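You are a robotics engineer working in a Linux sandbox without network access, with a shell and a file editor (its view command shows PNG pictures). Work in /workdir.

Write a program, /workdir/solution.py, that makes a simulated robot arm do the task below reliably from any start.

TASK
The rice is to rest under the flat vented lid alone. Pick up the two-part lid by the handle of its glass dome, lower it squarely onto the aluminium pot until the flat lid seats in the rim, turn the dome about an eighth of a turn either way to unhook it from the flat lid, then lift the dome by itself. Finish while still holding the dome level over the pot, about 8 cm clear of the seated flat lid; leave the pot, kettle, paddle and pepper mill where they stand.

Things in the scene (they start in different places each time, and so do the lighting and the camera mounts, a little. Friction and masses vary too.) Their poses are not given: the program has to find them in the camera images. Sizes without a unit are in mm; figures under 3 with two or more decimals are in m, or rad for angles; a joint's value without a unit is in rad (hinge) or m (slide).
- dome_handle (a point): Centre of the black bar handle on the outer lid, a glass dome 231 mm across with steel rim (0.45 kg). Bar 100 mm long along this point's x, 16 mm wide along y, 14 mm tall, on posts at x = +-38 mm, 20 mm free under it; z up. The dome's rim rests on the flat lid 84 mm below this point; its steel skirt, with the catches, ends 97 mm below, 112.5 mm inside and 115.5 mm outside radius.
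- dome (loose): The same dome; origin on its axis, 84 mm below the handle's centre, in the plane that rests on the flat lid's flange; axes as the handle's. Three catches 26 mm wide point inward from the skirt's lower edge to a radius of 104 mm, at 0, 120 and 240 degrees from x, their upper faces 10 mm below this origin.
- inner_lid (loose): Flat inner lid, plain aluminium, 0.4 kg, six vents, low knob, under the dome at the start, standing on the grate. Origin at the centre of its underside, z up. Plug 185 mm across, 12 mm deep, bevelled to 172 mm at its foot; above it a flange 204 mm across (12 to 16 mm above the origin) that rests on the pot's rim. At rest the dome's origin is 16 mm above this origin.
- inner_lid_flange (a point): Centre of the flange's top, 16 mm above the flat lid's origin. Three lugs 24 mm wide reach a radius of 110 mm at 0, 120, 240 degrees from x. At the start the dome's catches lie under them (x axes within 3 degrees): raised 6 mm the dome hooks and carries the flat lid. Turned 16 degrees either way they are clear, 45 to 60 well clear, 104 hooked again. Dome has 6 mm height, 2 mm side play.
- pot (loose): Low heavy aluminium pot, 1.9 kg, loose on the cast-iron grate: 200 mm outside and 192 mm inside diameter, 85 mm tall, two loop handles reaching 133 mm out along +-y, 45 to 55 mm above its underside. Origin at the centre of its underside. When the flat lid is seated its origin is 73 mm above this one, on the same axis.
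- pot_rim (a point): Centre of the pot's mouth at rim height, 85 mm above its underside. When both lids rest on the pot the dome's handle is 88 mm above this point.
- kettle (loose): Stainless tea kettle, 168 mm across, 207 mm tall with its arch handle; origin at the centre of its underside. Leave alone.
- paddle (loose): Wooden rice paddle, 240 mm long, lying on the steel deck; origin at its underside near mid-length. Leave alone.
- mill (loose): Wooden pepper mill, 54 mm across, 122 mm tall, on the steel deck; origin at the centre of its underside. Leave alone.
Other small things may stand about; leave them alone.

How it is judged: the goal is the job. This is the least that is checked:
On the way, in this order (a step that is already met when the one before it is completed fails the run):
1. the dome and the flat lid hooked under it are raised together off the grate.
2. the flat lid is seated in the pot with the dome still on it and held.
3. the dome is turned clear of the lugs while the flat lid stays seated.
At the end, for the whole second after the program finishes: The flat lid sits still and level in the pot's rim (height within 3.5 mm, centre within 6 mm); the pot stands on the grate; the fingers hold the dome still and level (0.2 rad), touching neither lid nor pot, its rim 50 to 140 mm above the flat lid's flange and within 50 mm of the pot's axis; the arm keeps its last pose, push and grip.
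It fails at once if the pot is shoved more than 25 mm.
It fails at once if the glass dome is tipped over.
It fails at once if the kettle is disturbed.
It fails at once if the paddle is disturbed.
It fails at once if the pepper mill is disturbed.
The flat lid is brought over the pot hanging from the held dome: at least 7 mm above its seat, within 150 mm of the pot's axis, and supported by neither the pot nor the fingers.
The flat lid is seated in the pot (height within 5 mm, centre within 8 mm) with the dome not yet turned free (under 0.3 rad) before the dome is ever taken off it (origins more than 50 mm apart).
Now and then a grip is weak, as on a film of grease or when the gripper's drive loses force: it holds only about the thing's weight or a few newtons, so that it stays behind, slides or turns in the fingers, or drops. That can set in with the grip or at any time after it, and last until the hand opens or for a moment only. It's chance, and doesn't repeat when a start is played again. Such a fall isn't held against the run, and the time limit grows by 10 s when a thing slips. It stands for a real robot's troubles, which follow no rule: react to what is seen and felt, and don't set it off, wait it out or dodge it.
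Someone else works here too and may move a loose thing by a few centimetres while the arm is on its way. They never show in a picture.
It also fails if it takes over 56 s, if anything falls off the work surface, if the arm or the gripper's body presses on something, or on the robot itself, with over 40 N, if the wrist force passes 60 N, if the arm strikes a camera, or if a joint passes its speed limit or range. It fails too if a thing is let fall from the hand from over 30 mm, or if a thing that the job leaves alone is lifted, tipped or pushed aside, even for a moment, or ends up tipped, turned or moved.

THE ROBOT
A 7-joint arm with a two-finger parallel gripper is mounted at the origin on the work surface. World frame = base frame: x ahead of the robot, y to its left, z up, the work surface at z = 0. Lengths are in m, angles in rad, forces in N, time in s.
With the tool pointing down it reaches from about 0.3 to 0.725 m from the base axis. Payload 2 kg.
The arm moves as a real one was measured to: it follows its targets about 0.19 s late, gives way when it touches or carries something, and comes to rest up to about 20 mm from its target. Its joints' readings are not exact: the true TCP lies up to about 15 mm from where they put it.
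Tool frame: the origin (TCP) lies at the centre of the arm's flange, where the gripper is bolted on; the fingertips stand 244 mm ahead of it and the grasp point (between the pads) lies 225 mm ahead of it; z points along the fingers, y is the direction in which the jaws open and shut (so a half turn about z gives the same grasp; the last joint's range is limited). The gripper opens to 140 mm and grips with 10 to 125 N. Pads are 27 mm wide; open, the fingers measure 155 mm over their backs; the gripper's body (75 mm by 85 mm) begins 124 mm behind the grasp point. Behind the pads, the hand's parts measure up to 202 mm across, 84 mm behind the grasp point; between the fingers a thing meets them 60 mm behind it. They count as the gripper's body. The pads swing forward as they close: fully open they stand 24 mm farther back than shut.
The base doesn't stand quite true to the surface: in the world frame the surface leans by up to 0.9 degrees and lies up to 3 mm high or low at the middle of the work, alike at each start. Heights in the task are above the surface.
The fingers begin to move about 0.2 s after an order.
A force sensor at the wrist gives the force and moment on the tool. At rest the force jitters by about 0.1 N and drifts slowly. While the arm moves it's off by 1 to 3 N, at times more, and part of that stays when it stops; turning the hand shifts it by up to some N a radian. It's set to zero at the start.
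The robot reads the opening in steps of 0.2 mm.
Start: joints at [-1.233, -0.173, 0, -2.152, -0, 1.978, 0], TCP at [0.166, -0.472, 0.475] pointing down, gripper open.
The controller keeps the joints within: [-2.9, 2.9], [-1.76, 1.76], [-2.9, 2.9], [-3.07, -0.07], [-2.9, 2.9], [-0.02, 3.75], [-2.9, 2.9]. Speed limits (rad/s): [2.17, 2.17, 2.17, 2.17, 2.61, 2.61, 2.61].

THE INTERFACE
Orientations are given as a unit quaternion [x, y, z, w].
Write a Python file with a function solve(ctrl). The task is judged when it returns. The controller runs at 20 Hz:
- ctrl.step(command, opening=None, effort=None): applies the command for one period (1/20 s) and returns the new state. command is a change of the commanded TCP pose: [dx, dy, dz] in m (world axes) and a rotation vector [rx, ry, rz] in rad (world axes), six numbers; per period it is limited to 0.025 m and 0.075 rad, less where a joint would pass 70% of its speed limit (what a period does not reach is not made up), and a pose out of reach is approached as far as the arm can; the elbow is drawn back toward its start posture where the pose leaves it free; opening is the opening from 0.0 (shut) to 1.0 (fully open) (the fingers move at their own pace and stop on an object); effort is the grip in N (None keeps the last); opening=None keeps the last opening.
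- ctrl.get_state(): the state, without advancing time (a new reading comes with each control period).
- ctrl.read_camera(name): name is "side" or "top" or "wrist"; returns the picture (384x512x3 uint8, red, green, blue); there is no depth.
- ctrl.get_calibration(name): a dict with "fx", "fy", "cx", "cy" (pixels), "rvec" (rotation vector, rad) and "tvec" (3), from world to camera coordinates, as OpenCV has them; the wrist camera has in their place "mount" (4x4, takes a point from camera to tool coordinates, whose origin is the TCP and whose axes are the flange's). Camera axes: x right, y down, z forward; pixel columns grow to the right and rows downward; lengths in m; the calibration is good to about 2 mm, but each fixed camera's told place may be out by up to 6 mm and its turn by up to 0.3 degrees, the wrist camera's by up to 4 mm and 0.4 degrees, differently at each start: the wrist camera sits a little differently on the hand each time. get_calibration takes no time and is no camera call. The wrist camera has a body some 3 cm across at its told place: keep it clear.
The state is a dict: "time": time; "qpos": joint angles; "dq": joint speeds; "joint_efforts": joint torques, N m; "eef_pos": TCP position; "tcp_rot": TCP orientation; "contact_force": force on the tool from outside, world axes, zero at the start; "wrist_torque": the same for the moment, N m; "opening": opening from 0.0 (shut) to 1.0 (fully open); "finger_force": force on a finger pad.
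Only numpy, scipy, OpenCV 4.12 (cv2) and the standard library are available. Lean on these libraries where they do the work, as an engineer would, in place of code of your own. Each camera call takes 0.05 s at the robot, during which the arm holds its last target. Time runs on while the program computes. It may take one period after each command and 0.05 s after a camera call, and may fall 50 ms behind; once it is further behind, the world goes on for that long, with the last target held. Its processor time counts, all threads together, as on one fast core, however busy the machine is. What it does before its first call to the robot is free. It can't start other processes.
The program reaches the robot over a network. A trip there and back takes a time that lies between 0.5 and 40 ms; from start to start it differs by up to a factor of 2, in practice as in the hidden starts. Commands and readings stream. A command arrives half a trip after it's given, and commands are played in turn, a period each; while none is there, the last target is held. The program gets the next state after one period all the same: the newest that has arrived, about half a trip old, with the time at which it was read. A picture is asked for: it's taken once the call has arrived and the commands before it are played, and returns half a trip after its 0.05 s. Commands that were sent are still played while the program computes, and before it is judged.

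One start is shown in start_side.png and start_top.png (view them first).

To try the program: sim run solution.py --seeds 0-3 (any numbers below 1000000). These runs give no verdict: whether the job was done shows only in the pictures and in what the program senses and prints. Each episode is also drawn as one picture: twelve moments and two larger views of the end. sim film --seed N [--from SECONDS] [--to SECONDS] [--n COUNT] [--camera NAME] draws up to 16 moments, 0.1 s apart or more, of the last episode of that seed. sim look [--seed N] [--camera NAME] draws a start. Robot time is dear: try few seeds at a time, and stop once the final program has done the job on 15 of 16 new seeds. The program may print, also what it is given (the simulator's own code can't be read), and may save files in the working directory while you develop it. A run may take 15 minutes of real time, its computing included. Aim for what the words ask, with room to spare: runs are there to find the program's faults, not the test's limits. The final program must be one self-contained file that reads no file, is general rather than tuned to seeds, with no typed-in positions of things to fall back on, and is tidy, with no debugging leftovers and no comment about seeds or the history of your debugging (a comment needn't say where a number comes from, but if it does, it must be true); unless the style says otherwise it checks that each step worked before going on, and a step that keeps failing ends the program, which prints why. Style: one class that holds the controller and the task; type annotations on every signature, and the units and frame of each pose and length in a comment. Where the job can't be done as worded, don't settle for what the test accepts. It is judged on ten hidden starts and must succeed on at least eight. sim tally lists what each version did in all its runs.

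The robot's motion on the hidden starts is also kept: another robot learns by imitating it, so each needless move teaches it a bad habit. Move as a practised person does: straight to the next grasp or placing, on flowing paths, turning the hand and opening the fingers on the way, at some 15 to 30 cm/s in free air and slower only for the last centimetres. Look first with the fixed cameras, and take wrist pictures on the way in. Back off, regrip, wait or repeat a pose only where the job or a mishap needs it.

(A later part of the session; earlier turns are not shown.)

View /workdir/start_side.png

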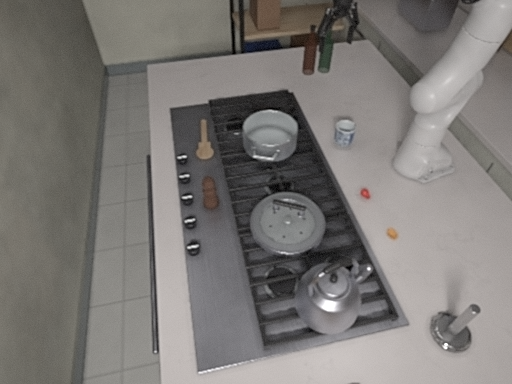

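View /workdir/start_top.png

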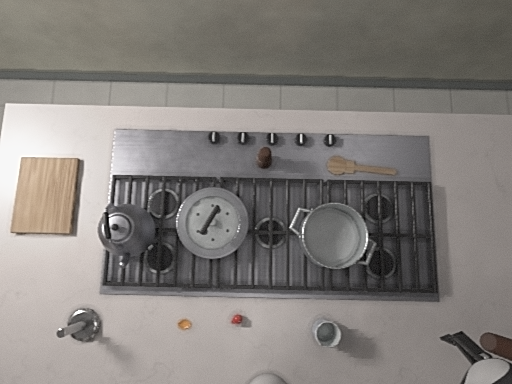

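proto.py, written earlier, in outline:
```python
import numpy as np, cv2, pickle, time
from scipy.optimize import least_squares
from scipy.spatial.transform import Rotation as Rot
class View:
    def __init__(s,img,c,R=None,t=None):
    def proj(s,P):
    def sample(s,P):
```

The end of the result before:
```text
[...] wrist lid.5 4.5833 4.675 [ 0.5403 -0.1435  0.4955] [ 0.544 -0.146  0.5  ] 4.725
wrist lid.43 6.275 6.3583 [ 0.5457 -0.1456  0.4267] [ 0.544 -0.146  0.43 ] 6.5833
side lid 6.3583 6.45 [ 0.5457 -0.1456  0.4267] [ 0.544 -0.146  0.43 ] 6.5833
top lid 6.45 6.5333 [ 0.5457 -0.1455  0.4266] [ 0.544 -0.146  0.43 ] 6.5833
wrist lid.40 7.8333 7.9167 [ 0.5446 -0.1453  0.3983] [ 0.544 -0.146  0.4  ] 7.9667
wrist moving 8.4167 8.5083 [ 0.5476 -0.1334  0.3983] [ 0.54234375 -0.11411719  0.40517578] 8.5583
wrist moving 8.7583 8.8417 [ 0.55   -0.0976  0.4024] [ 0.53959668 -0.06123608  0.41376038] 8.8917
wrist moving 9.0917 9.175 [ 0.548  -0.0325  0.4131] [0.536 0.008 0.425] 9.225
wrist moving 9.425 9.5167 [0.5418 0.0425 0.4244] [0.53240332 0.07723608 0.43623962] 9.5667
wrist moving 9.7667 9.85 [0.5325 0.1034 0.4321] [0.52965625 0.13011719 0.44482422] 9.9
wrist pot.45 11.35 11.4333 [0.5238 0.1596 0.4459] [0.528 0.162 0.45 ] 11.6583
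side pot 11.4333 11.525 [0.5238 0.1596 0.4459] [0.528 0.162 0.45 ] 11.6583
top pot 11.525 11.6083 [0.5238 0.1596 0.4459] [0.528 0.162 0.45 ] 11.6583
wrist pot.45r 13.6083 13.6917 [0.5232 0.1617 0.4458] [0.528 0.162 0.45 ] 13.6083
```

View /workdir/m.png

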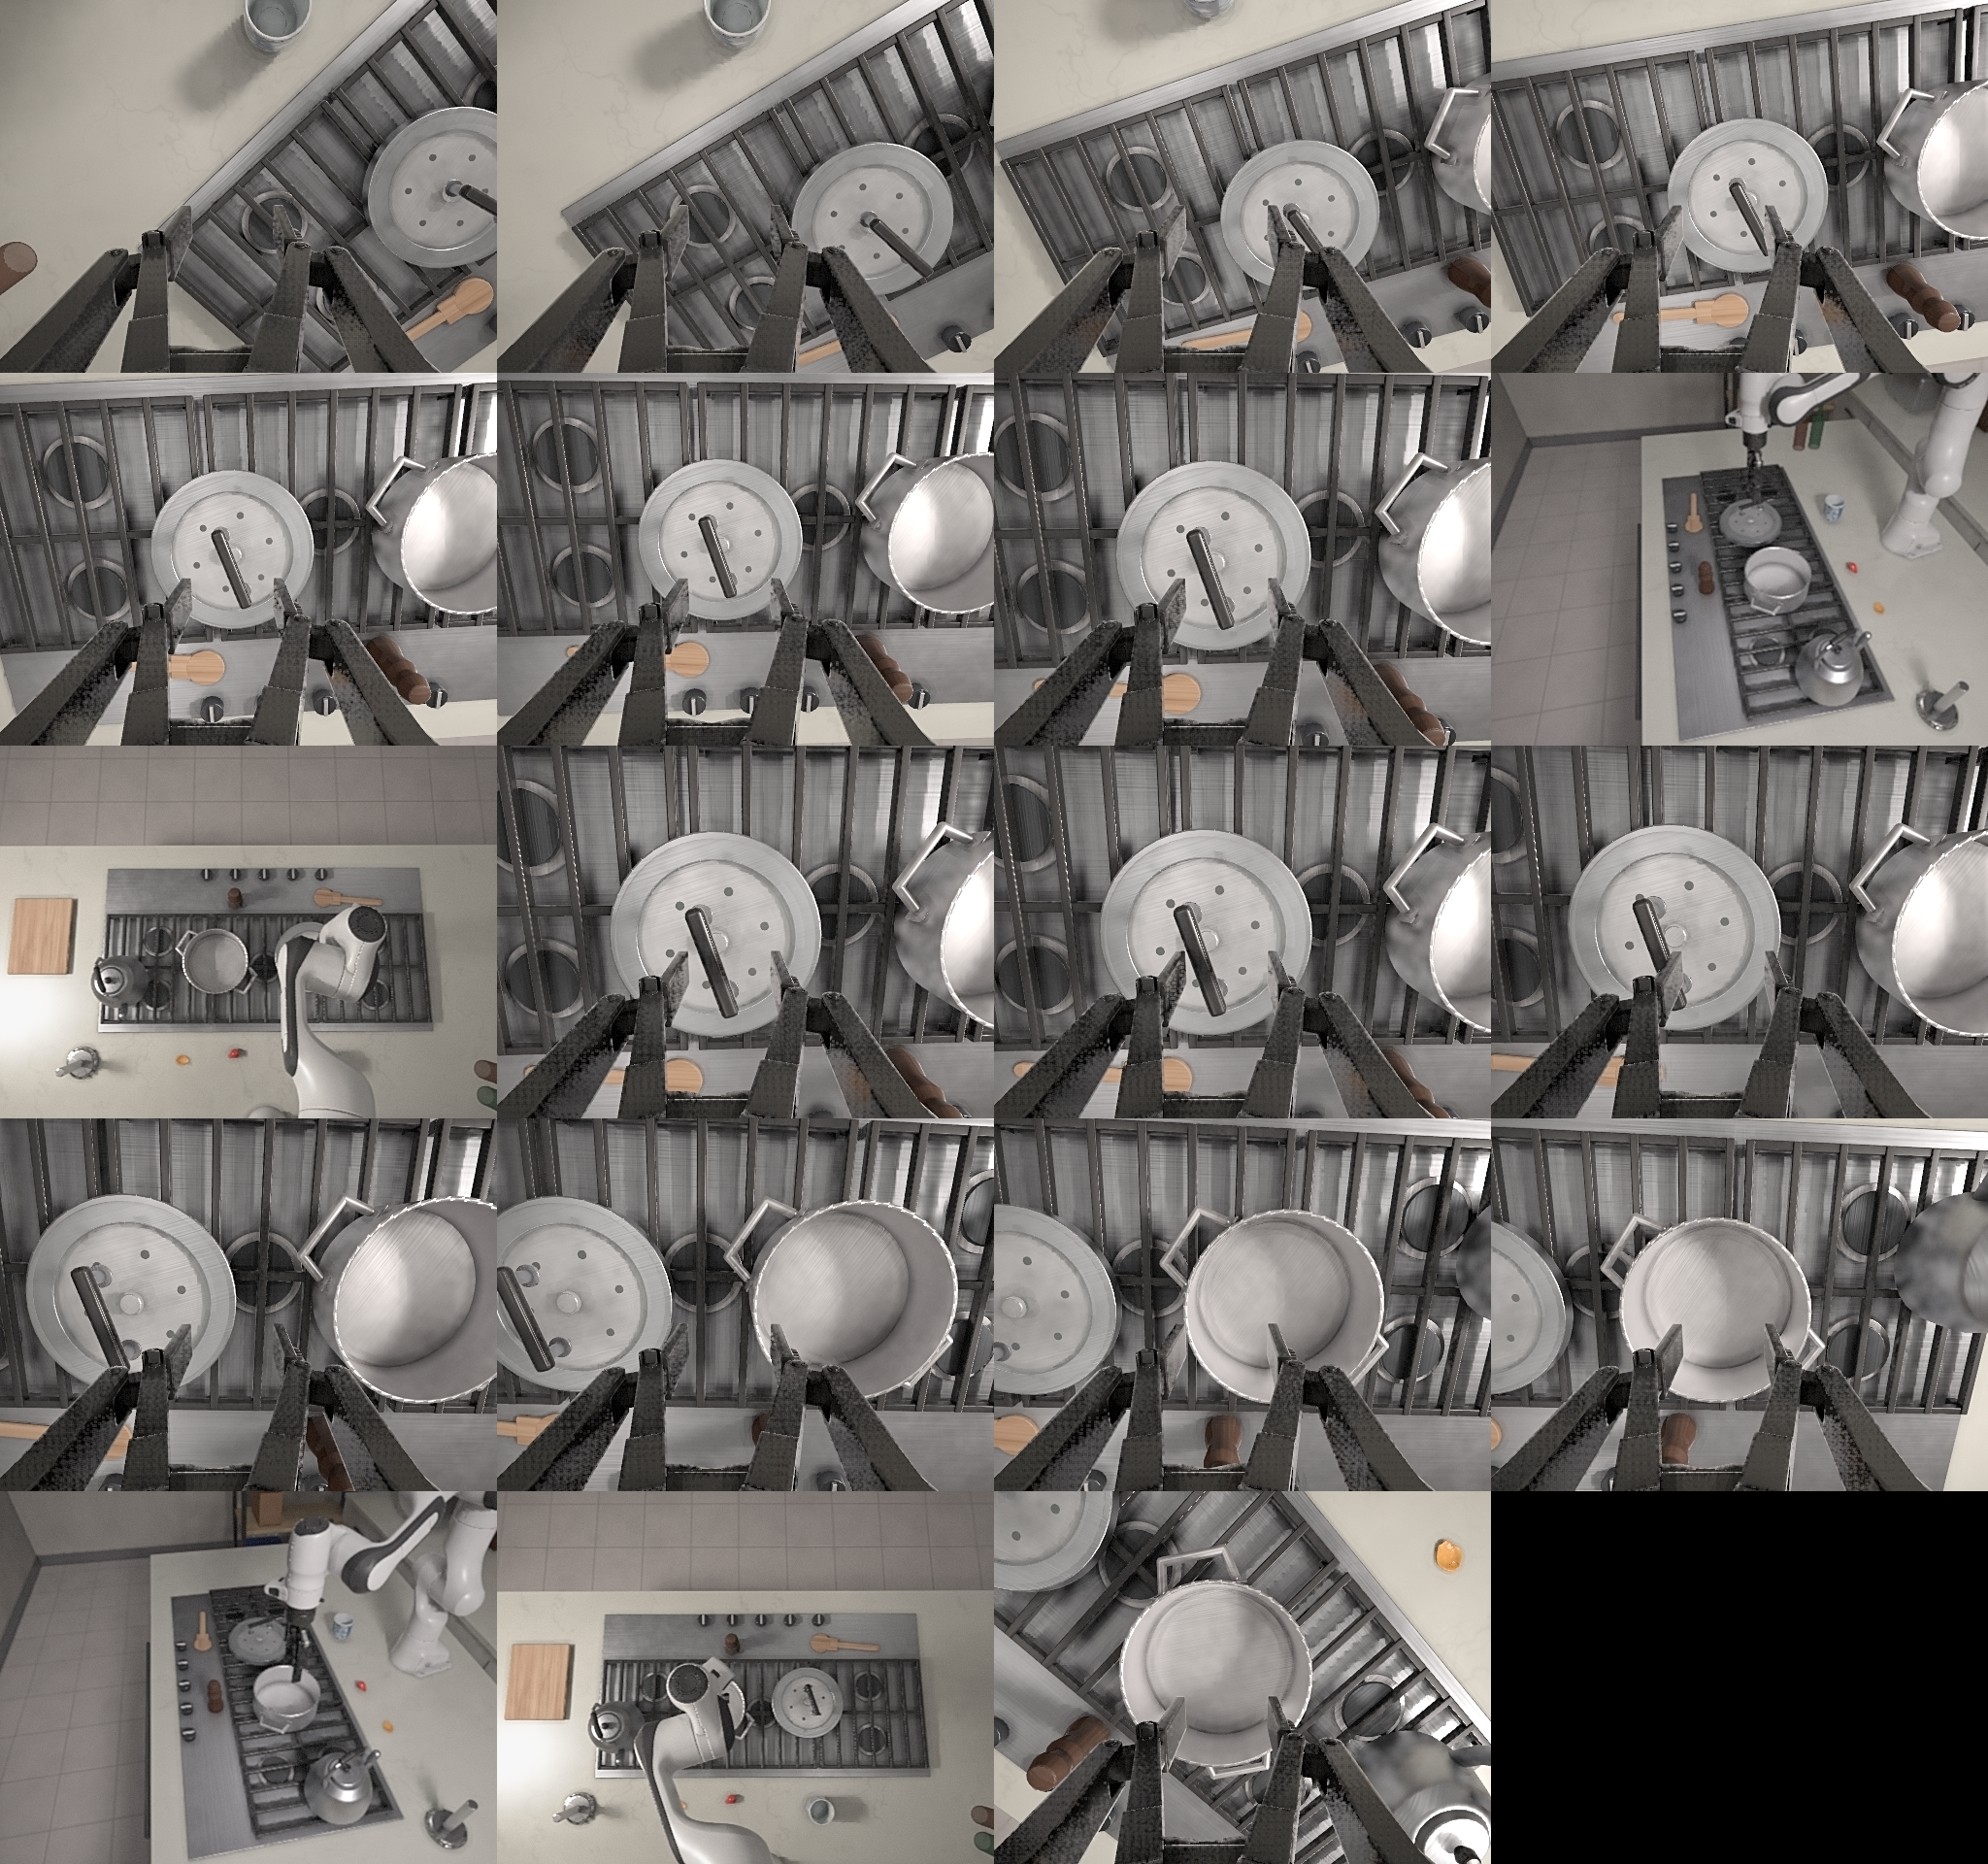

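```bash
cd /workdir; cp data/e.pkl data/e0.pkl; python3 - <<'E'
import pickle,cv2,numpy as np
from scipy.spatial.transform import Rotation as Rot
d=pickle.load(open('data/e0.pkl','rb'))
P=d['pics']
a=P[11]['im'][70:320,100:350,::-1]; b=P[15]['im'][60:310,235:485,::-1]
cv2.imwrite('m.png',cv2.resize(np.hstack([a,b]),None,fx=4,fy=4,interpolation=cv2.INTER_CUBIC))
np.set_printoptions(precision=1,suppress=True,linewidth=200)
for s in d['log'][::4]:
    print(f"{s['time']:.2f}",s['cp']*1e3,(s['eef_pos']-s['cp'])*1e3,np.degrees((Rot.from_quat(s['tcp_rot'])*Rot.from_quat(s['cq']).inv()).as_rotvec()),s['contact_force'],s['wrist_torque']*100,round(s['opening'],3))
E
```

View /workdir/m.png

```text
0.21 [ 165.8 -472.   473.3] [-0. -0. -0.] [ 0.  0. -0.] [-0.  -0.1  0. ] [ 0.1  0.2 -0.2] 1.0
0.41 [ 167.7 -470.3  473.4] [-1.9 -1.7 -0.1] [ 0.   0.  -0.4] [-0.1 -0.4 -0. ] [-4.7 -1.3 -0.2] 0.984
0.61 [ 175.8 -463.3  474. ] [-9.7 -8.5 -0.8] [ 0.   0.  -1.8] [-0.3 -0.3 -0.1] [-3.7  3.9 -0.1] 0.632
0.81 [ 192.8 -448.7  475.2] [-19.4 -20.1  -2.9] [ 0.1  0.1 -4.1] [-1.1 -0.5 -0.1] [-4.9  7.1 -0.8] 0.449
1.01 [ 219.4 -425.8  477.1] [-26.9 -33.2  -6.4] [ 0.2  0.4 -6.3] [-0.5 -0.3 -0.7] [-8.3  5.6 -0.7] 0.449
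1.21 [ 254.7 -395.3  479.6] [-34.  -43.   -7.7] [ 0.   0.5 -8.2] [-0.5  0.1 -0.5] [-7.8  6.  -1.1] 0.449
1.41 [ 296.9 -359.   482.5] [-39.6 -48.7  -7.4] [-0.3  0.3 -9.6] [-1.3  0.4 -0.6] [-5.1  7.3 -0.2] 0.449
1.61 [ 343.1 -319.2  485.8] [-43.  -50.6  -7.3] [ -0.5   0.  -10.6] [-1.3  0.5  0.2] [-4.9  7.  -0.7] 0.449
1.89 [ 390.1 -278.6  489.1] [-32.4 -34.2  -8.7] [-0.8 -0.  -8.7] [-0.2  0.6  0. ] [ 5.2 -2.4 -0.4] 0.449
2.17 [ 434.7 -240.2  492.3] [-34.6 -24.7  -7.2] [-1.2 -0.5 -7. ] [-2.4  0.1 -0.1] [2.6 1.9 4.3] 0.449
2.38 [ 473.7 -206.6  495. ] [-44.8 -28.3  -6.2] [-1.3 -0.9 -8.7] [-3.7 -1.1 -0.4] [-7.8 19.7  0.6] 0.449
2.67 [ 504.8 -179.7  497.2] [-31.2 -15.7  -5.8] [-0.5 -1.3 -6.3] [-2.2 -0.  -0.5] [0.3 6.8 1. ] 0.449
2.95 [ 526.6 -161.   498.8] [-22.   -9.4  -5.1] [ 0.2 -1.4 -4.3] [-1.9 -0.5  0.5] [-6.4  6.2  3.4] 0.449
3.15 [ 539.  -150.3  499.6] [-18.7  -7.4  -5.5] [ 0.3 -1.3 -3.9] [-2.7 -1.4 -0.8] [-14.3  13.3   2.6] 0.449
3.43 [ 543.6 -146.4  500. ] [-8.2  0.8 -5. ] [ 0.4 -1.3 -2.1] [-2.9 -1.  -0.3] [-11.2  10.1   3.2] 0.449
3.63 [ 544. -146.  500.] [-4.8  2.8 -4.9] [ 0.5 -1.2 -1.5] [-3.2 -1.3 -0.8] [-14.   11.2   3. ] 0.449
3.83 [ 544. -146.  500.] [-3.7  2.7 -4.7] [ 0.5 -1.2 -1.3] [-3.1 -1.4 -0.4] [-14.5  12.9   3.4] 0.449
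4.03 [ 544. -146.  500.] [-3.7  2.4 -4.6] [ 0.5 -1.2 -1.3] [-3.3 -1.1 -0.3] [-15.   13.9   2.8] 0.449
4.23 [ 544. -146.  500.] [-3.7  2.4 -4.5] [ 0.6 -1.2 -1.3] [-3.  -1.2 -0.4] [-15.1  13.4   2.9] 0.449
4.43 [ 544. -146.  500.] [-3.7  2.5 -4.5] [ 0.6 -1.2 -1.3] [-3.1 -1.1 -0.4] [-14.8  12.6   2.6] 0.449
4.72 [ 544.  -146.   499.8] [-3.7  2.5 -4.3] [ 0.6 -1.2 -1.3] [-2.9 -1.1 -0.5] [-15.5  12.9   2.9] 0.449
4.92 [ 544.  -146.   487.4] [-3.7  2.5  7.9] [ 0.6 -1.2 -1.3] [-3.1 -1.2 -0.3] [-14.7  13.3   2.8] 0.449
5.12 [ 544.  -146.   456.9] [-2.3  2.  32.4] [ 0.8 -0.6 -1.2] [-3.7 -1.3  0.6] [-14.6  12.5   2.8] 0.449
5.33 [ 544.  -146.   433.4] [-0.1  0.8 30.3] [ 1.   0.  -1.2] [-3.  -1.1 -0.6] [-16.2   7.9   3.4] 0.449
5.53 [ 544. -146.  430.] [1.2 0.2 4.3] [ 1.2  0.5 -1.1] [-2.9 -1.6 -0.8] [-18.4   5.8   2.8] 0.449
5.72 [ 544. -146.  430.] [ 1.4  0.2 -3.4] [ 1.2  0.7 -1.1] [-2.7 -1.4  0.2] [-16.2   4.    2.4] 0.449
5.92 [ 544. -146.  430.] [ 1.6  0.4 -3.3] [ 1.2  0.6 -1. ] [-2.7 -1.1 -0.1] [-17.1   4.9   2.8] 0.449
6.12 [ 544. -146.  430.] [ 1.7  0.4 -3.3] [ 1.2  0.6 -1. ] [-2.9 -1.1 -0.2] [-16.5   4.8   3.2] 0.449
6.58 [ 544.  -146.   429.7] [ 1.7  0.5 -3.1] [ 1.1  0.6 -1. ] [-2.7 -1.  -0.1] [-15.7   4.2   2.5] 0.449
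6.78 [ 544. -146.  415.] [ 1.7  0.4 11.7] [ 1.1  0.6 -1.1] [-3.1 -1.   0.1] [-16.4   6.5   3.2] 0.449
6.98 [ 544.  -146.   400.3] [ 0.8  0.6 19.1] [ 1.   0.2 -1.1] [-3.  -1.1  0.9] [-16.2   7.    3.3] 0.449
7.18 [ 544. -146.  400.] [0.1 0.8 2.5] [ 1.1  0.4 -1.1] [-3.  -0.8 -0.5] [-15.2   6.1   3.7] 0.449
7.38 [ 544. -146.  400.] [ 0.5  0.7 -1.8] [ 1.1  0.6 -1.1] [-2.6 -1.5  0.1] [-17.4   5.6   2.9] 0.449
7.58 [ 544. -146.  400.] [ 0.6  0.7 -1.7] [ 1.1  0.5 -1.1] [-2.4 -1.3 -0.3] [-16.6   4.5   2.5] 0.449
7.78 [ 544. -146.  400.] [ 0.6  0.7 -1.7] [ 1.1  0.5 -1.1] [-2.4 -1.2 -0.6] [-16.    4.8   2.5] 0.449
8.07 [ 543.9 -144.8  400.2] [ 0.7 -0.4 -1.9] [ 1.   0.5 -1.1] [-2.5 -1.2 -0.2] [-16.1   3.9   2.5] 0.449
8.27 [ 543.4 -133.5  402. ] [  1.5 -10.9  -3.8] [ 1.   0.5 -1. ] [-2.8 -1.5 -0.1] [-20.2   6.3   2.7] 0.449
8.56 [ 541.9 -105.5  406.6] [  6.5 -23.3  -8.1] [1.  0.5 0.4] [-2.8 -1.5 -0.1] [-17.2   4.5   3.6] 0.449
8.76 [539.6 -61.2 413.8] [ 10.2 -49.1 -13.3] [0.9 0.4 0.9] [-2.  -2.4 -0.5] [-32.6   4.8   2.4] 0.449
9.04 [536.7  -6.4 422.7] [ 12.4 -53.4 -14. ] [ 0.7 -0.1  1.2] [-3.2 -2.2  0.1] [-22.3   7.7   2.9] 0.449
9.32 [533.8  50.7 431.9] [ 12.2 -47.3 -13.3] [ 0.5 -0.6  1.3] [-2.5 -0.5 -0.2] [-5.   7.1  3.3] 0.449
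9.62 [531.2 101.1 440.1] [  7.3 -35.  -13.2] [ 0.4 -0.6  1.3] [-2.   0.5  0.2] [10.9 10.2  3.2] 0.449
9.90 [529.3 137.7 446.1] [  2.1 -25.5 -12.2] [ 0.4 -0.7  1.2] [-3.5 -0.6 -0.3] [-8.2  9.5  2.2] 0.449
10.10 [528.3 157.1 449.2] [ -0.6 -20.7  -9.7] [ 0.5 -0.9  1.3] [-2.5 -1.2  0.1] [-10.9   8.    2.6] 0.449
10.30 [528. 162. 450.] [-3.2 -9.5 -5.6] [ 0.5 -1.   1.2] [-2.8 -1.3  0.3] [-8.4  9.6  3.1] 0.449
10.50 [528. 162. 450.] [-4.9 -1.6 -3.5] [ 0.6 -1.   1.2] [-2.9 -0.7  0.1] [-7.3 11.   2.9] 0.449
10.70 [528. 162. 450.] [-4.6 -1.8 -3.8] [ 0.6 -1.   1.1] [-2.6 -1.3  0. ] [-13.   10.1   2.8] 0.449
10.90 [528. 162. 450.] [-4.1 -2.6 -4.1] [ 0.6 -1.   1. ] [-2.9 -1.1  0.2] [-12.8   9.4   2.8] 0.449
11.10 [528. 162. 450.] [-4.1 -2.5 -4.1] [ 0.6 -1.   1.1] [-3.  -1.4 -0.1] [-12.8  10.4   2.7] 0.449
11.30 [528. 162. 450.] [-4.2 -2.3 -4.1] [ 0.6 -1.   1.1] [-3.1 -1.2 -0.1] [-13.6  10.9   3.4] 0.449
11.76 [528. 162. 450.] [-4.2 -2.3 -4.1] [ 0.7 -1.   0.3] [-3.1 -1.1 -0.2] [-12.7   9.4   2.3] 0.449
11.96 [528. 162. 450.] [-4.3 -1.8 -4. ] [ 0.7 -0.9 -5.8] [-2.6 -1.5 -0.3] [-16.    8.8   1.2] 0.449
12.16 [528. 162. 450.] [-4.9  0.1 -4.1] [  0.8  -0.9 -13.7] [-2.9 -1.3 -0.5] [-14.2   9.3   0.7] 0.449
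12.36 [528. 162. 450.] [-4.8 -0.1 -4.1] [  0.8  -0.8 -16.4] [-2.9 -1.7 -0.4] [-18.1   9.2   2.7] 0.449
12.56 [528. 162. 450.] [-4.6 -0.8 -4.1] [  0.8  -0.8 -12.9] [-3.3 -1.9 -0.2] [-21.3   7.6   4.8] 0.449
12.76 [528. 162. 450.] [-4.6 -0.8 -4.2] [ 0.7 -0.9 -6. ] [-3.3 -2.8  0.1] [-22.1   6.4   5.6] 0.449
12.96 [528. 162. 450.] [-4.7 -0.6 -4.2] [ 0.7 -0.9 -2.1] [-2.9 -3.5  0.1] [-25.2   6.1   5.2] 0.449
13.16 [528. 162. 450.] [-4.8 -0.3 -4.2] [ 0.7 -0.8 -1.3] [-2.9 -3.4 -0. ] [-24.2   4.5   4.4] 0.449
13.36 [528. 162. 450.] [-4.8 -0.2 -4.2] [ 0.7 -0.8 -1.2] [-3.1 -3.3 -0.2] [-24.2   4.4   4.5] 0.449
13.56 [528. 162. 450.] [-4.8 -0.2 -4.3] [ 0.7 -0.8 -1.2] [-3.2 -3.5 -0. ] [-24.7   5.6   4.6] 0.449
```

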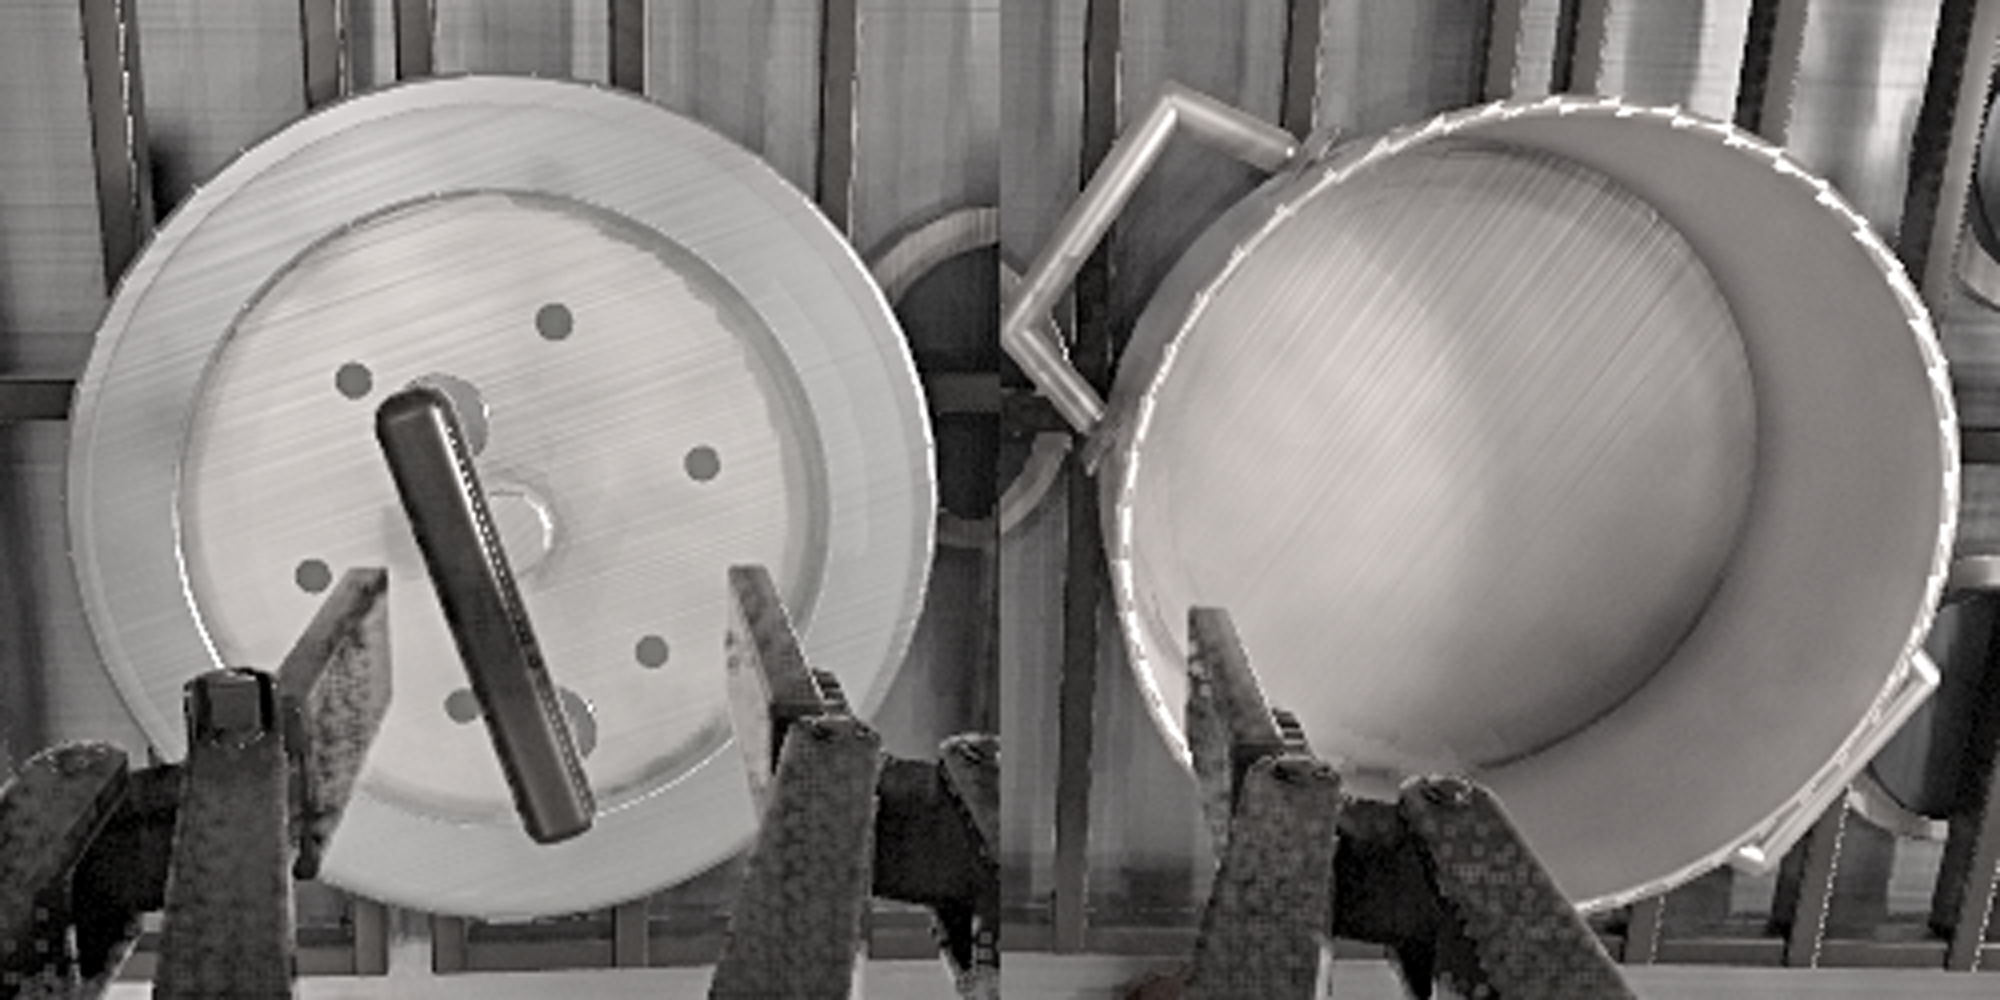

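```bash
cd /workdir; cat > proto2.py <<'E'
from proto import *
from scipy.ndimage import gaussian_filter1d as gf
from scipy.spatial.transform import Slerp
def wview(p,cal,u=1.0):
    a,b=p['a'],p['b']
    pos=a['eef_pos']+(b['eef_pos']-a['eef_pos'])*u
    Ra,Rb=Rot.from_quat(a['tcp_rot']),Rot.from_quat(b['tcp_rot'])
    R=(Rot.from_rotvec((Rb*Ra.inv()).as_rotvec()*u)*Ra).as_matrix()
    M=cal['wrist']['mount']; Rc=R@M[:3,:3]; o=pos+R@M[:3,3]
    return View(p['im'],cal['wrist'],Rc.T,-Rc.T@o)
A=np.linspace(0,2*np.pi,120,endpoint=False); U=np.c_[np.cos(A),np.sin(A),0*A]
def fit(v,c,r,kind,ws=(14,6,3,3),fixz=False):
    c=np.array(c,float)
    for w in ws:
        uv=v.proj(c+r*U); t=np.roll(uv,-1,0)-np.roll(uv,1,0); n=np.c_[t[:,1],-t[:,0]]; n/=np.linalg.norm(n,axis=1)[:,None]
        n*=np.sign(((uv-uv.mean(0))*n).sum(1))[:,None]
        s=np.arange(-w-4,w+4.01,.5); q=(uv[:,None]+s[None,:,None]*n[:,None]).astype('f4')
        pr=cv2.remap(v.g,q[...,0],q[...,1],cv2.INTER_LINEAR)
        rs=-gf(pr,1.5,order=1) if kind=='edge' else -gf(pr,2.5,order=2)
        rs=rs[:,8:-8]; s=s[8:-8]; k=rs.argmax(1); ok=(k>0)&(k<len(s)-1)&(uv>3).all(1)&(uv<[508,380]).all(1)
        k=k.clip(1,len(s)-2); i=np.arange(len(k)); a,b,cc=rs[i,k-1],rs[i,k],rs[i,k+1]
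        off=s[k]+.25*(a-cc)/np.minimum(a-2*b+cc,-1e-6)
        e=uv+off[:,None]*n
        f=lambda x:((v.proj(np.r_[x[:2],c[2] if fixz else x[2]]+r*U)-e)*n).sum(1)[ok]
        o=least_squares(f,c,loss='cauchy',f_scale=max(w/8,.4),x_scale=1e-3); c=o.x
    return c,(abs(o.fun)<.7).sum()/120,np.median(abs(o.fun))
if __name__=='__main__':
  d=pickle.load(open('data/e0.pkl','rb')); np.set_printoptions(precision=1,suppress=True)
  for p in d['pics']:
    print(p['n'],p['tag'],((p['b']['eef_pos']-p['a']['eef_pos'])*1e3))
    for u in ((0,1) if p['tag']=='moving' else (1,)):
        v=wview(p,d['cal'],u) if p['n']=='wrist' else View(p['im'],d['cal'][p['n']])
        o=[]
        for c,r,k in(([*d['lid'],.05],.1155,'edge'),([*d['pot'],.12],.098,'ridge')):
            try:
                c,q,m=fit(v,c,r,k,ws=(14,6,3,3) if p['n']=='wrist' else (4,3,2)); o+=[c*1e3,round(q,2),round(m,2)]
            except Exception as e: o+=['-']
        print('     ',u,*o)
E
python3 proto2.py
```

```text
top start [-0. -0. -0.]
      1 [ 546.1 -144.7   50.1] 0.97 0.23 [530.1 162.1 107.1] 0.98 0.12
side start [0. 0. 0.]
      1 [ 541.6 -137.7   55.2] 0.54 0.36 [517.6 149.2  98.8] 0.83 0.3
wrist moving [18.9 17.8  1. ]
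      0 [ 545.5 -143.2   49. ] 0.18 0.98 [528. 162. 120.] 0.0 nan
      1 [ 550.2 -145.8   59.1] 0.57 0.15 [528. 162. 120.] 0.0 nan
wrist moving [14.  15.7  2.3]
      0 [ 544.9 -172.9   59.7] 0.55 0.54 [528. 162. 120.] 0.0 nan
      1 [ 553.1 -149.8   62.7] 0.56 0.58 [528. 162. 120.] 0.0 nan
wrist moving [15.3 13.4  1.2]
      0 [ 560.2 -154.     7.3] 0.41 0.64 [528. 162. 120.] 0.0 nan
      1 [ 556.9 -150.6   59.8] 0.75 0.4 [466.3  56.9 278.3] 0.0 nan
wrist moving [9.6 7.9 1. ]
      0 [ 546.3 -165.3   61.1] 0.79 0.35 [537.2 143.  117.9] 0.4 0.16
      1 [ 555.6 -154.8   62.3] 0.77 0.36 [536.3 152.8 119.5] 0.39 0.16
wrist moving [5.1 4.  0.4]
      0 [ 548.3 -161.9   61.2] 0.82 0.27 [537.6 146.8 117.3] 0.48 0.2
      1 [ 553.5 -157.5   61.4] 0.87 0.28 [537.7 151.1 117.8] 0.5 0.21
wrist lid.5 [-0. -0.  0.]
      1 [ 550.6 -159.8   61.4] 0.86 0.27 [537.9 149.  117.7] 0.54 0.21
wrist lid.43 [ 0.  0. -0.]
      1 [ 550.9 -157.9   61.6] 0.8 0.32 [536.6 149.9 119.7] 0.36 0.28
side lid [ 0.  0. -0.]
      1 [ 541.3 -139.3   54. ] 0.53 0.35 [517.4 149.1  98.2] 0.79 0.3
top lid [ 0.  0. -0.]
      1 [ 546.8 -144.2   37.4] 0.55 0.41 [530.1 162.2 107.4] 0.98 0.11
wrist lid.40 [ 0. -0.  0.]
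      1 [ 551.2 -157.    61.8] 0.82 0.35 [536.5 151.6 118.8] 0.27 0.3
wrist moving [1.5 6.3 0.1]
      0 [ 550.5 -158.8   61.9] 0.8 0.35 [543.4 184.6  69.1] 0.2 0.5
      1 [ 552.2 -152.4   61.8] 0.83 0.32 [534.8 155.1 120.3] 0.27 0.28
wrist moving [ 0.2 12.7  1.9]
      0 [ 551.  -160.9   61.9] 0.68 0.44 [537.  164.1  92.5] 0.18 0.86
      1 [ 551.7 -148.4   64. ] 0.68 0.42 [536.9 159.8 121.7] 0.38 0.29
wrist moving [-0.7 18.2  2.9]
      0 [ 555.1 -162.3   23.4] 0.43 0.64 [537.1 145.9 119.5] 0.55 0.3
      1 [ 552.3 -143.6   70.5] 0.55 0.54 [537.5 163.7 122.5] 0.52 0.3
wrist moving [-2.3 20.2  2.6]
      0 [ 551.3 -173.3   24.8] 0.28 0.93 [528.3 153.2 128.8] 0.27 0.9
      1 [ 549.9 -140.4   69.3] 0.39 0.57 [535.9 165.8 122.4] 0.68 0.37
wrist moving [-1.8 13.5  2.2]
      0 [ 552.  -160.    63.5] 0.32 0.63 [525.5 162.1 103.5] 0.3 0.93
      1 [ 549.9 -146.3   65.6] 0.31 0.64 [536.  160.8 125.2] 0.74 0.33
wrist pot.45 [ 0. -0. -0.]
      1 [ 549.5 -153.6   48. ] 0.34 0.22 [536.8 153.1 126.1] 0.76 0.37
side pot [ 0. -0.  0.]
      1 [ 542.4 -129.3   64.5] 0.52 0.43 [517.3 148.8  97.8] 0.79 0.28
top pot [-0.  0.  0.]
      1 [ 546.1 -144.7   50.1] 0.97 0.21 [529.4 162.  115.1] 0.43 0.29
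wrist pot.45r [ 0. -0.  0.]
      1 [ 548.2 -152.8   62.2] 0.25 0.22 [535.7 155.  125.9] 0.72 0.33
numpy/_core/fromnumeric.py:3860: RuntimeWarning: Mean of empty slice.
  return _methods._mean(a, axis=axis, dtype=dtype,
numpy/_core/_methods.py:144: RuntimeWarning: invalid value encountered in scalar divide
  ret = ret.dtype.type(ret / rcount)
```

```bash
cd /workdir; cat > t1.py <<'E'
from proto2 import *
d=pickle.load(open('data/e0.pkl','rb'))
lsd=cv2.createLineSegmentDetector()
def trace(g,p0,p1,w=4):
    p0,p1=np.array(p0,float),np.array(p1,float); L=np.linalg.norm(p1-p0); t=(p1-p0)/L; n=np.array([-t[1],t[0]])
    a=np.arange(0,L,2.); s=np.arange(-w,w+.01,.25); q=(p0+a[:,None,None]*t+s[None,:,None]*n).astype('f4')
    pr=cv2.remap(g,q[...,0],q[...,1],cv2.INTER_LINEAR); r=gf(pr,3,order=1); r*=np.sign(r.mean(0)[abs(r.mean(0)).argmax()])
    o=s[r.argmax(1)]; x=a/L*2-1
    c=least_squares(lambda c:np.polyval(c,x)-o,[0,0,0],loss='cauchy',f_scale=.3); return c.x[0],np.median(abs(c.fun))
for i,p in enumerate(d['pics']):
    g=cv2.cvtColor(p['im'],cv2.COLOR_RGB2GRAY); L=lsd.detect(g)[0][:,0]
    for l in L:
        ln=np.hypot(*(l[2:]-l[:2]))
        if ln>230:
            t=(l[2:]-l[:2])/ln; dist=(l[:2]-[255,191])@[-t[1],t[0]]
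            c,m=trace(g.astype('f4'),l[:2],l[2:]); f=d['cal'][p['n']]['fx']
            print(i,p['n'],l.round(),round(ln),round(dist),'sag',round(c,2),'k1',round(c/dist/(ln/2/f)**2,3),round(m,2))
E
python3 t1.py
```

```text
0 top [443. 285. 104. 286.] 339 -95 sag -0.13 k1 0.007 0.12
0 top [511. 102.   1. 103.] 510 89 sag 0.04 k1 0.001 0.09
0 top [157. 172. 433. 172.] 276 -19 sag 0.05 k1 -0.021 0.03
0 top [444. 294. 102. 296.] 343 -104 sag -0.68 k1 0.031 0.16
1 side [154.  64. 155. 382.] 318 100 sag -0.3 k1 -0.016 0.05
2 wrist [409.  -0. 191. 209.] 302 31 sag 0.13 k1 0.018 0.06
2 wrist [188. 208. 404.   0.] 300 -35 sag -0.11 k1 0.014 0.05
3 wrist [424.   0.  85. 207.] 397 75 sag 0.0 k1 0.0 0.05
3 wrist [ 64. 216. 417.   1.] 413 -78 sag 0.02 k1 -0.001 0.06
4 wrist [250.  82. 492.  -0.] 255 -105 sag -0.03 k1 0.002 0.07
4 wrist [  8. 165. 239.  86.] 244 -105 sag -0.01 k1 0.001 0.11
4 wrist [429.   0.  52. 131.] 399 123 sag 0.01 k1 0.0 0.02
4 wrist [  0. 146. 421.  -1.] 446 -126 sag 0.1 k1 -0.001 0.11
5 wrist [  0.  63. 397.  -0.] 401 -167 sag 0.02 k1 -0.0 0.1
6 wrist [206.  22. 477.  10.] 271 -171 sag -0.02 k1 0.0 0.11
7 wrist [207.   9. 478.  11.] 271 -182 sag 0.07 k1 -0.002 0.04
9 side [154.  66. 155. 382.] 316 100 sag -0.32 k1 -0.017 0.05
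10 top [511. 102.   1. 103.] 510 89 sag 0.08 k1 0.002 0.11
16 wrist [113.  -0. 511.  21.] 398 -184 sag 0.14 k1 -0.002 0.18
17 wrist [263.  20. 511.  32.] 248 -171 sag 0.06 k1 -0.002 0.02
17 wrist [  1.   8. 248.  19.] 248 -171 sag 0.01 k1 -0.0 0.11
17 wrist [256.  -0. 511.  11.] 255 -191 sag -1.72 k1 0.052 0.25
18 side [154.  67. 155. 382.] 315 100 sag -0.33 k1 -0.018 0.06
19 top [443. 285. 191. 286.] 253 -95 sag 0.17 k1 -0.016 0.11
19 top [511. 102.   1. 103.] 510 89 sag 0.09 k1 0.002 0.1
19 top [444. 294. 182. 295.] 263 -104 sag 0.33 k1 -0.026 0.18
20 wrist [361.  79. 511. 258.] 234 -153 sag 0.08 k1 -0.004 0.06
20 wrist [320.   0. 510. 231.] 299 -171 sag 0.08 k1 -0.002 0.09
```

```bash
cd /workdir; cat > vis.py <<'E'
from __future__ import annotations
from dataclasses import dataclass
from typing import Any, Callable
import cv2
import numpy as np
from scipy.ndimage import gaussian_filter1d
from scipy.optimize import least_squares
from scipy.spatial.transform import Rotation
Array=np.ndarray
def pose(position=(0,0,0), rotvec=(0,0,0)):
    m=np.eye(4); m[:3,:3]=cv2.Rodrigues(np.asarray(rotvec,float))[0]; m[:3,3]=position; return m
def apply(m,p): return p@m[:3,:3].T+m[:3,3]
inv=np.linalg.inv
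class View:
    def __init__(s,img,c,cam):
        s.img=img; s.grey=np.log(cv2.cvtColor(img,cv2.COLOR_RGB2GRAY).astype(np.float32)+30)
        s.focal=np.array([c['fx'],c['fy']]); s.centre=np.array([c['cx'],c['cy']]); s.eye=cam[:3,3]; s.w2c=inv(cam)
    def project(s,P):
        q=apply(s.w2c,P); return q[...,:2]/q[...,2:]*s.focal+s.centre
    def at(s,uv):
        uv=uv.astype('f4'); return cv2.remap(s.grey,uv[...,0],uv[...,1],cv2.INTER_LINEAR,borderMode=cv2.BORDER_REPLICATE)
@dataclass
class Outline:
    xy:Array; normal:Array; top:float; bottom:float; order:int; sign:float
    def seen_from(s,eye):
        wall=((eye[:2]-s.xy)*s.normal).sum(1)>0
        return np.c_[s.xy,np.where(wall,s.bottom,s.top)]
def circle(n):
    a=np.linspace(0,2*np.pi,n,endpoint=False); return np.c_[np.cos(a),np.sin(a)]
U=circle(96)
RIM=Outline(.1155*U,U,-.082,-.097,1,-1)
POT=Outline(.098*U,U,0,0,2,-1)
x=np.linspace(-.044,.044,12); y=np.linspace(-.004,.004,4)
BAR=Outline(np.r_[np.c_[x,0*x+.008],np.c_[x,0*x-.008],np.c_[0*y+.05,y],np.c_[0*y-.05,y]],np.repeat([[0,1],[0,-1],[1,0],[-1,0]],[12,12,4,4],0),.005,-.005,1,1)
def edges(v,o,m,reach):
    P=o.seen_from(apply(inv(m),v.eye)); uv=v.project(apply(m,P))
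    t=v.project(apply(m,P+1e-3*np.c_[-o.normal[:,1],o.normal[:,0],0*P[:,0]]))-uv
    n=np.c_[-t[:,1],t[:,0]]/np.linalg.norm(t,axis=1)[:,None]
    s=np.arange(-reach-4,reach+4.01,.5)
    r=o.sign*gaussian_filter1d(v.at(uv[:,None]+s[:,None]*n[:,None]),1.4*o.order**.8,order=o.order)[:,8:-8]; s=s[8:-8]
    k=r.argmax(1); ok=(k>0)&(k<len(s)-1)&(uv>3).all(1)&(uv<[508,380]).all(1)
    k=k.clip(1,len(s)-2); i=np.arange(len(k)); a,b,c=r[i,k-1],r[i,k],r[i,k+1]
    e=uv+(s[k]+.25*(a-c)/np.minimum(a-2*b+c,-1e-9))[:,None]*n
    return P[ok],e[ok],n[ok]
def fit(views,outs,m0,slack,reaches=(10,5,2.5)):
    x=np.zeros(6); slack=np.array(slack)
    def mv(x):
        m=m0.copy(); m[:3,:3]=cv2.Rodrigues(x[3:]*slack[3:])[0]@m0[:3,:3]; m[:3,3]+=x[:3]*slack[:3]; return m
    for reach in reaches:
        E=[(v,*edges(v,o,mv(x),reach)) for v in views for o in outs]
        def res(x):
            m=mv(x); return [((v.project(apply(m,P))-e)*n).sum(1) for v,P,e,n in E]
        x=least_squares(lambda x:np.concatenate(res(x)+[x*.5]),x,loss='cauchy',f_scale=max(reach/6,.5),max_nfev=10,ftol=1e-3).x
    R=res(x)
    return mv(x),[round((abs(r)<.7).sum()/len(o.xy),2) for r,o in zip(R,list(outs)*len(views))],R,E
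def wview(p,cal):
    a,b=p['a'],p['b']; u=1-.05/(b['time']-a['time'])
    Ra,Rb=Rotation.from_quat(a['tcp_rot']),Rotation.from_quat(b['tcp_rot'])
    T=pose(a['eef_pos']+(b['eef_pos']-a['eef_pos'])*u,(Rotation.from_rotvec((Rb*Ra.inv()).as_rotvec()*u)*Ra).as_rotvec())
    return View(p['im'],cal['wrist'],T@cal['wrist']['mount'])
def fview(im,c): return View(im,c,inv(pose(c['tvec'],c['rvec'])))
def show(m): return np.r_[m[:3,3]*1e3,np.degrees(Rotation.from_matrix(m[:3,:3]).as_euler('xyz'))]
E
cat > t2.py <<'E'
from vis import *
import pickle,time
np.set_printoptions(precision=1,suppress=True)
d=pickle.load(open('data/e0.pkl','rb'))
for top in (-.084,-.080,-.076):
  RIM.top=top; print(top)
  for p in d['pics']:
    if p['n']!='wrist': continue
    v=wview(p,d['cal']); t=time.process_time()
    m,q,R,E=fit([v],[RIM,BAR],pose([.551,-.157,.14],[0,0,.33]),[.02,.02,.02,.05,.05,.2]); t=time.process_time()-t
    o=[show(m),q,round(np.median(abs(R[0])),2),round(t,3)]
    if top==-.084 and p['i']>45:
        m,q,R,E=fit([v],[POT],pose([.537,.152,.12]),[.02,.02,.02,.01,.01,.01]); o+=[show(m),q]
    print(p['tag'],*o)
E
python3 t2.py
```

```text
-0.084
moving [ 546.1 -162.2  139.3   -1.1   -0.8   16.4] [np.float64(0.25), np.float64(0.28)] 0.59 0.011
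moving [ 551.6 -159.7  138.    -1.2   -0.7   17.2] [np.float64(0.52), np.float64(0.56)] 0.62 0.009
moving [ 549.7 -159.   142.9   -1.5    0.1   16.1] [np.float64(0.69), np.float64(0.62)] 0.42 0.009
moving [ 549.5 -157.1  145.1   -2.1    0.4   17.3] [np.float64(0.83), np.float64(0.53)] 0.19 0.011 [536.7 146.4 118.8  -0.2  -0.2   0. ] [np.float64(0.41)]
moving [ 549.1 -156.5  144.7   -2.    -0.1   16.8] [np.float64(0.79), np.float64(0.47)] 0.22 0.011 [537.6 147.7 117.3  -0.8  -0.3   0. ] [np.float64(0.53)]
lid.5 [ 549.3 -156.   144.9   -2.1   -0.1   17.2] [np.float64(0.85), np.float64(0.47)] 0.26 0.011 [537.5 147.8 118.4  -0.9  -0.3   0. ] [np.float64(0.55)]
lid.43 [ 550.3 -156.3  145.4   -0.8   -0.1   22.1] [np.float64(0.81), np.float64(0.31)] 0.22 0.008 [536.9 150.2 119.1   0.2  -0.6  -0. ] [np.float64(0.35)]
lid.40 [ 549.5 -152.7  145.1   -2.2   -0.2   17.1] [np.float64(0.74), np.float64(0.5)] 0.29 0.011 [537.4 152.3 118.    0.2  -1.   -0. ] [np.float64(0.25)]
moving [ 549.5 -151.5  145.2   -2.3   -0.3   17.4] [np.float64(0.71), np.float64(0.47)] 0.26 0.01 [536.9 153.3 118.5   0.3  -0.7   0. ] [np.float64(0.3)]
moving [ 551.  -155.7  147.3   -0.     0.2   20.6] [np.float64(0.61), np.float64(0.41)] 0.56 0.009 [537.3 153.3 118.9   0.2  -0.5  -0. ] [np.float64(0.35)]
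moving [ 549.2 -149.9  146.4   -3.5   -0.2   17.1] [np.float64(0.68), np.float64(0.53)] 0.36 0.011 [536.7 152.4 121.5  -0.6  -0.6  -0. ] [np.float64(0.58)]
moving [ 547.9 -152.1  144.4   -4.3   -0.6   20.1] [np.float64(0.42), np.float64(0.31)] 0.49 0.01 [536.2 154.7 123.4  -1.   -0.5   0. ] [np.float64(0.66)]
moving [ 553.1 -157.   152.8   -0.4    1.2   18.9] [np.float64(0.48), np.float64(0.0)] 0.19 0.01 [536.3 152.7 125.1  -0.6  -0.7   0. ] [np.float64(0.67)]
pot.45 [ 547.2 -147.9  151.5   -3.3   -0.3   19.2] [np.float64(0.41), np.float64(0.0)] 0.15 0.009 [536.2 152.7 127.6  -0.3  -0.3  -0. ] [np.float64(0.67)]
pot.45r [ 554.6 -166.1  140.2   12.5    1.5   19.3] [np.float64(0.17), np.float64(0.0)] 0.25 0.013 [534.9 155.  126.2  -0.1  -1.1   0. ] [np.float64(0.64)]
-0.08
moving [ 548.9 -160.8  134.9   -1.1   -0.2   16.9] [np.float64(0.28), np.float64(0.31)] 0.58 0.012
moving [ 554.  -159.   137.4   -1.5    1.1   17.3] [np.float64(0.53), np.float64(0.56)] 0.49 0.009
moving [ 551.2 -158.4  139.3   -1.6    0.8   16.7] [np.float64(0.66), np.float64(0.69)] 0.42 0.009
moving [ 550.2 -157.5  141.6   -1.9    0.7   16.9] [np.float64(0.82), np.float64(0.56)] 0.22 0.01
moving [ 549.4 -157.1  140.8   -1.7   -0.    16.8] [np.float64(0.81), np.float64(0.47)] 0.25 0.01
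lid.5 [ 549.6 -156.7  140.9   -1.7   -0.1   16.9] [np.float64(0.84), np.float64(0.47)] 0.27 0.011
lid.43 [ 550.8 -157.   141.7   -0.4    0.2   22.4] [np.float64(0.8), np.float64(0.19)] 0.32 0.009
lid.40 [ 550.  -153.4  141.3   -1.8   -0.1   17. ] [np.float64(0.75), np.float64(0.47)] 0.29 0.009
moving [ 550.  -152.2  141.4   -1.9   -0.1   17.3] [np.float64(0.72), np.float64(0.5)] 0.26 0.011
moving [ 550.4 -153.2  142.3   -1.4   -0.1   14.6] [np.float64(0.7), np.float64(0.31)] 0.39 0.009
moving [ 549.4 -151.6  143.6   -2.7   -0.5   17.1] [np.float64(0.66), np.float64(0.47)] 0.35 0.013
moving [ 549.1 -153.5  142.4   -3.5   -0.    19.7] [np.float64(0.38), np.float64(0.28)] 0.47 0.011
moving [ 554.5 -158.   150.7    0.2    2.    18.9] [np.float64(0.49), np.float64(0.0)] 0.21 0.011
pot.45 [ 548.  -150.2  149.1   -2.    -0.1   18.7] [np.float64(0.4), np.float64(0.0)] 0.14 0.009
pot.45r [ 553.6 -168.1  135.2   12.    -2.6   24.9] [np.float64(0.19), np.float64(0.0)] 0.25 0.014
-0.076
moving [ 546.6 -162.2  132.1   -1.5    0.4   14.8] [np.float64(0.47), np.float64(0.12)] 0.22 0.013
moving [ 555.6 -158.7  128.9   -1.3    0.3   17. ] [np.float64(0.55), np.float64(0.75)] 0.41 0.01
moving [ 553.9 -158.4  135.3   -1.3    1.8   16. ] [np.float64(0.64), np.float64(0.66)] 0.43 0.009
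moving [ 550.8 -157.8  137.8   -1.7    1.    17. ] [np.float64(0.82), np.float64(0.5)] 0.24 0.011
moving [ 549.6 -157.7  137.    -1.5    0.    16.9] [np.float64(0.84), np.float64(0.56)] 0.25 0.009
lid.5 [ 549.9 -157.3  136.9   -1.4    0.    16.9] [np.float64(0.84), np.float64(0.59)] 0.3 0.01
lid.43 [ 550.  -155.4  137.2   -1.4   -0.1   17. ] [np.float64(0.82), np.float64(0.59)] 0.25 0.01
lid.40 [ 550.3 -154.3  137.4   -1.4   -0.    17.1] [np.float64(0.78), np.float64(0.56)] 0.29 0.009
moving [ 550.4 -153.2  137.5   -1.5   -0.1   17.1] [np.float64(0.81), np.float64(0.56)] 0.33 0.01
moving [ 550.1 -153.4  138.    -1.4   -0.2   17.1] [np.float64(0.65), np.float64(0.5)] 0.36 0.01
moving [ 549.6 -153.2  140.6   -1.9   -0.5   17.1] [np.float64(0.72), np.float64(0.47)] 0.43 0.009
moving [ 550.4 -155.   139.8   -2.7    0.5   18.9] [np.float64(0.36), np.float64(0.31)] 0.46 0.009
moving [ 555.4 -159.7  148.1    1.     2.5   17.8] [np.float64(0.49), np.float64(0.0)] 0.26 0.01
pot.45 [ 548.9 -153.6  144.4   -0.9   -0.4   18.6] [np.float64(0.41), np.float64(0.0)] 0.13 0.008
pot.45r [ 550.1 -160.2  144.3    1.2   -1.5   17.1] [np.float64(0.21), np.float64(0.0)] 0.08 0.012
```

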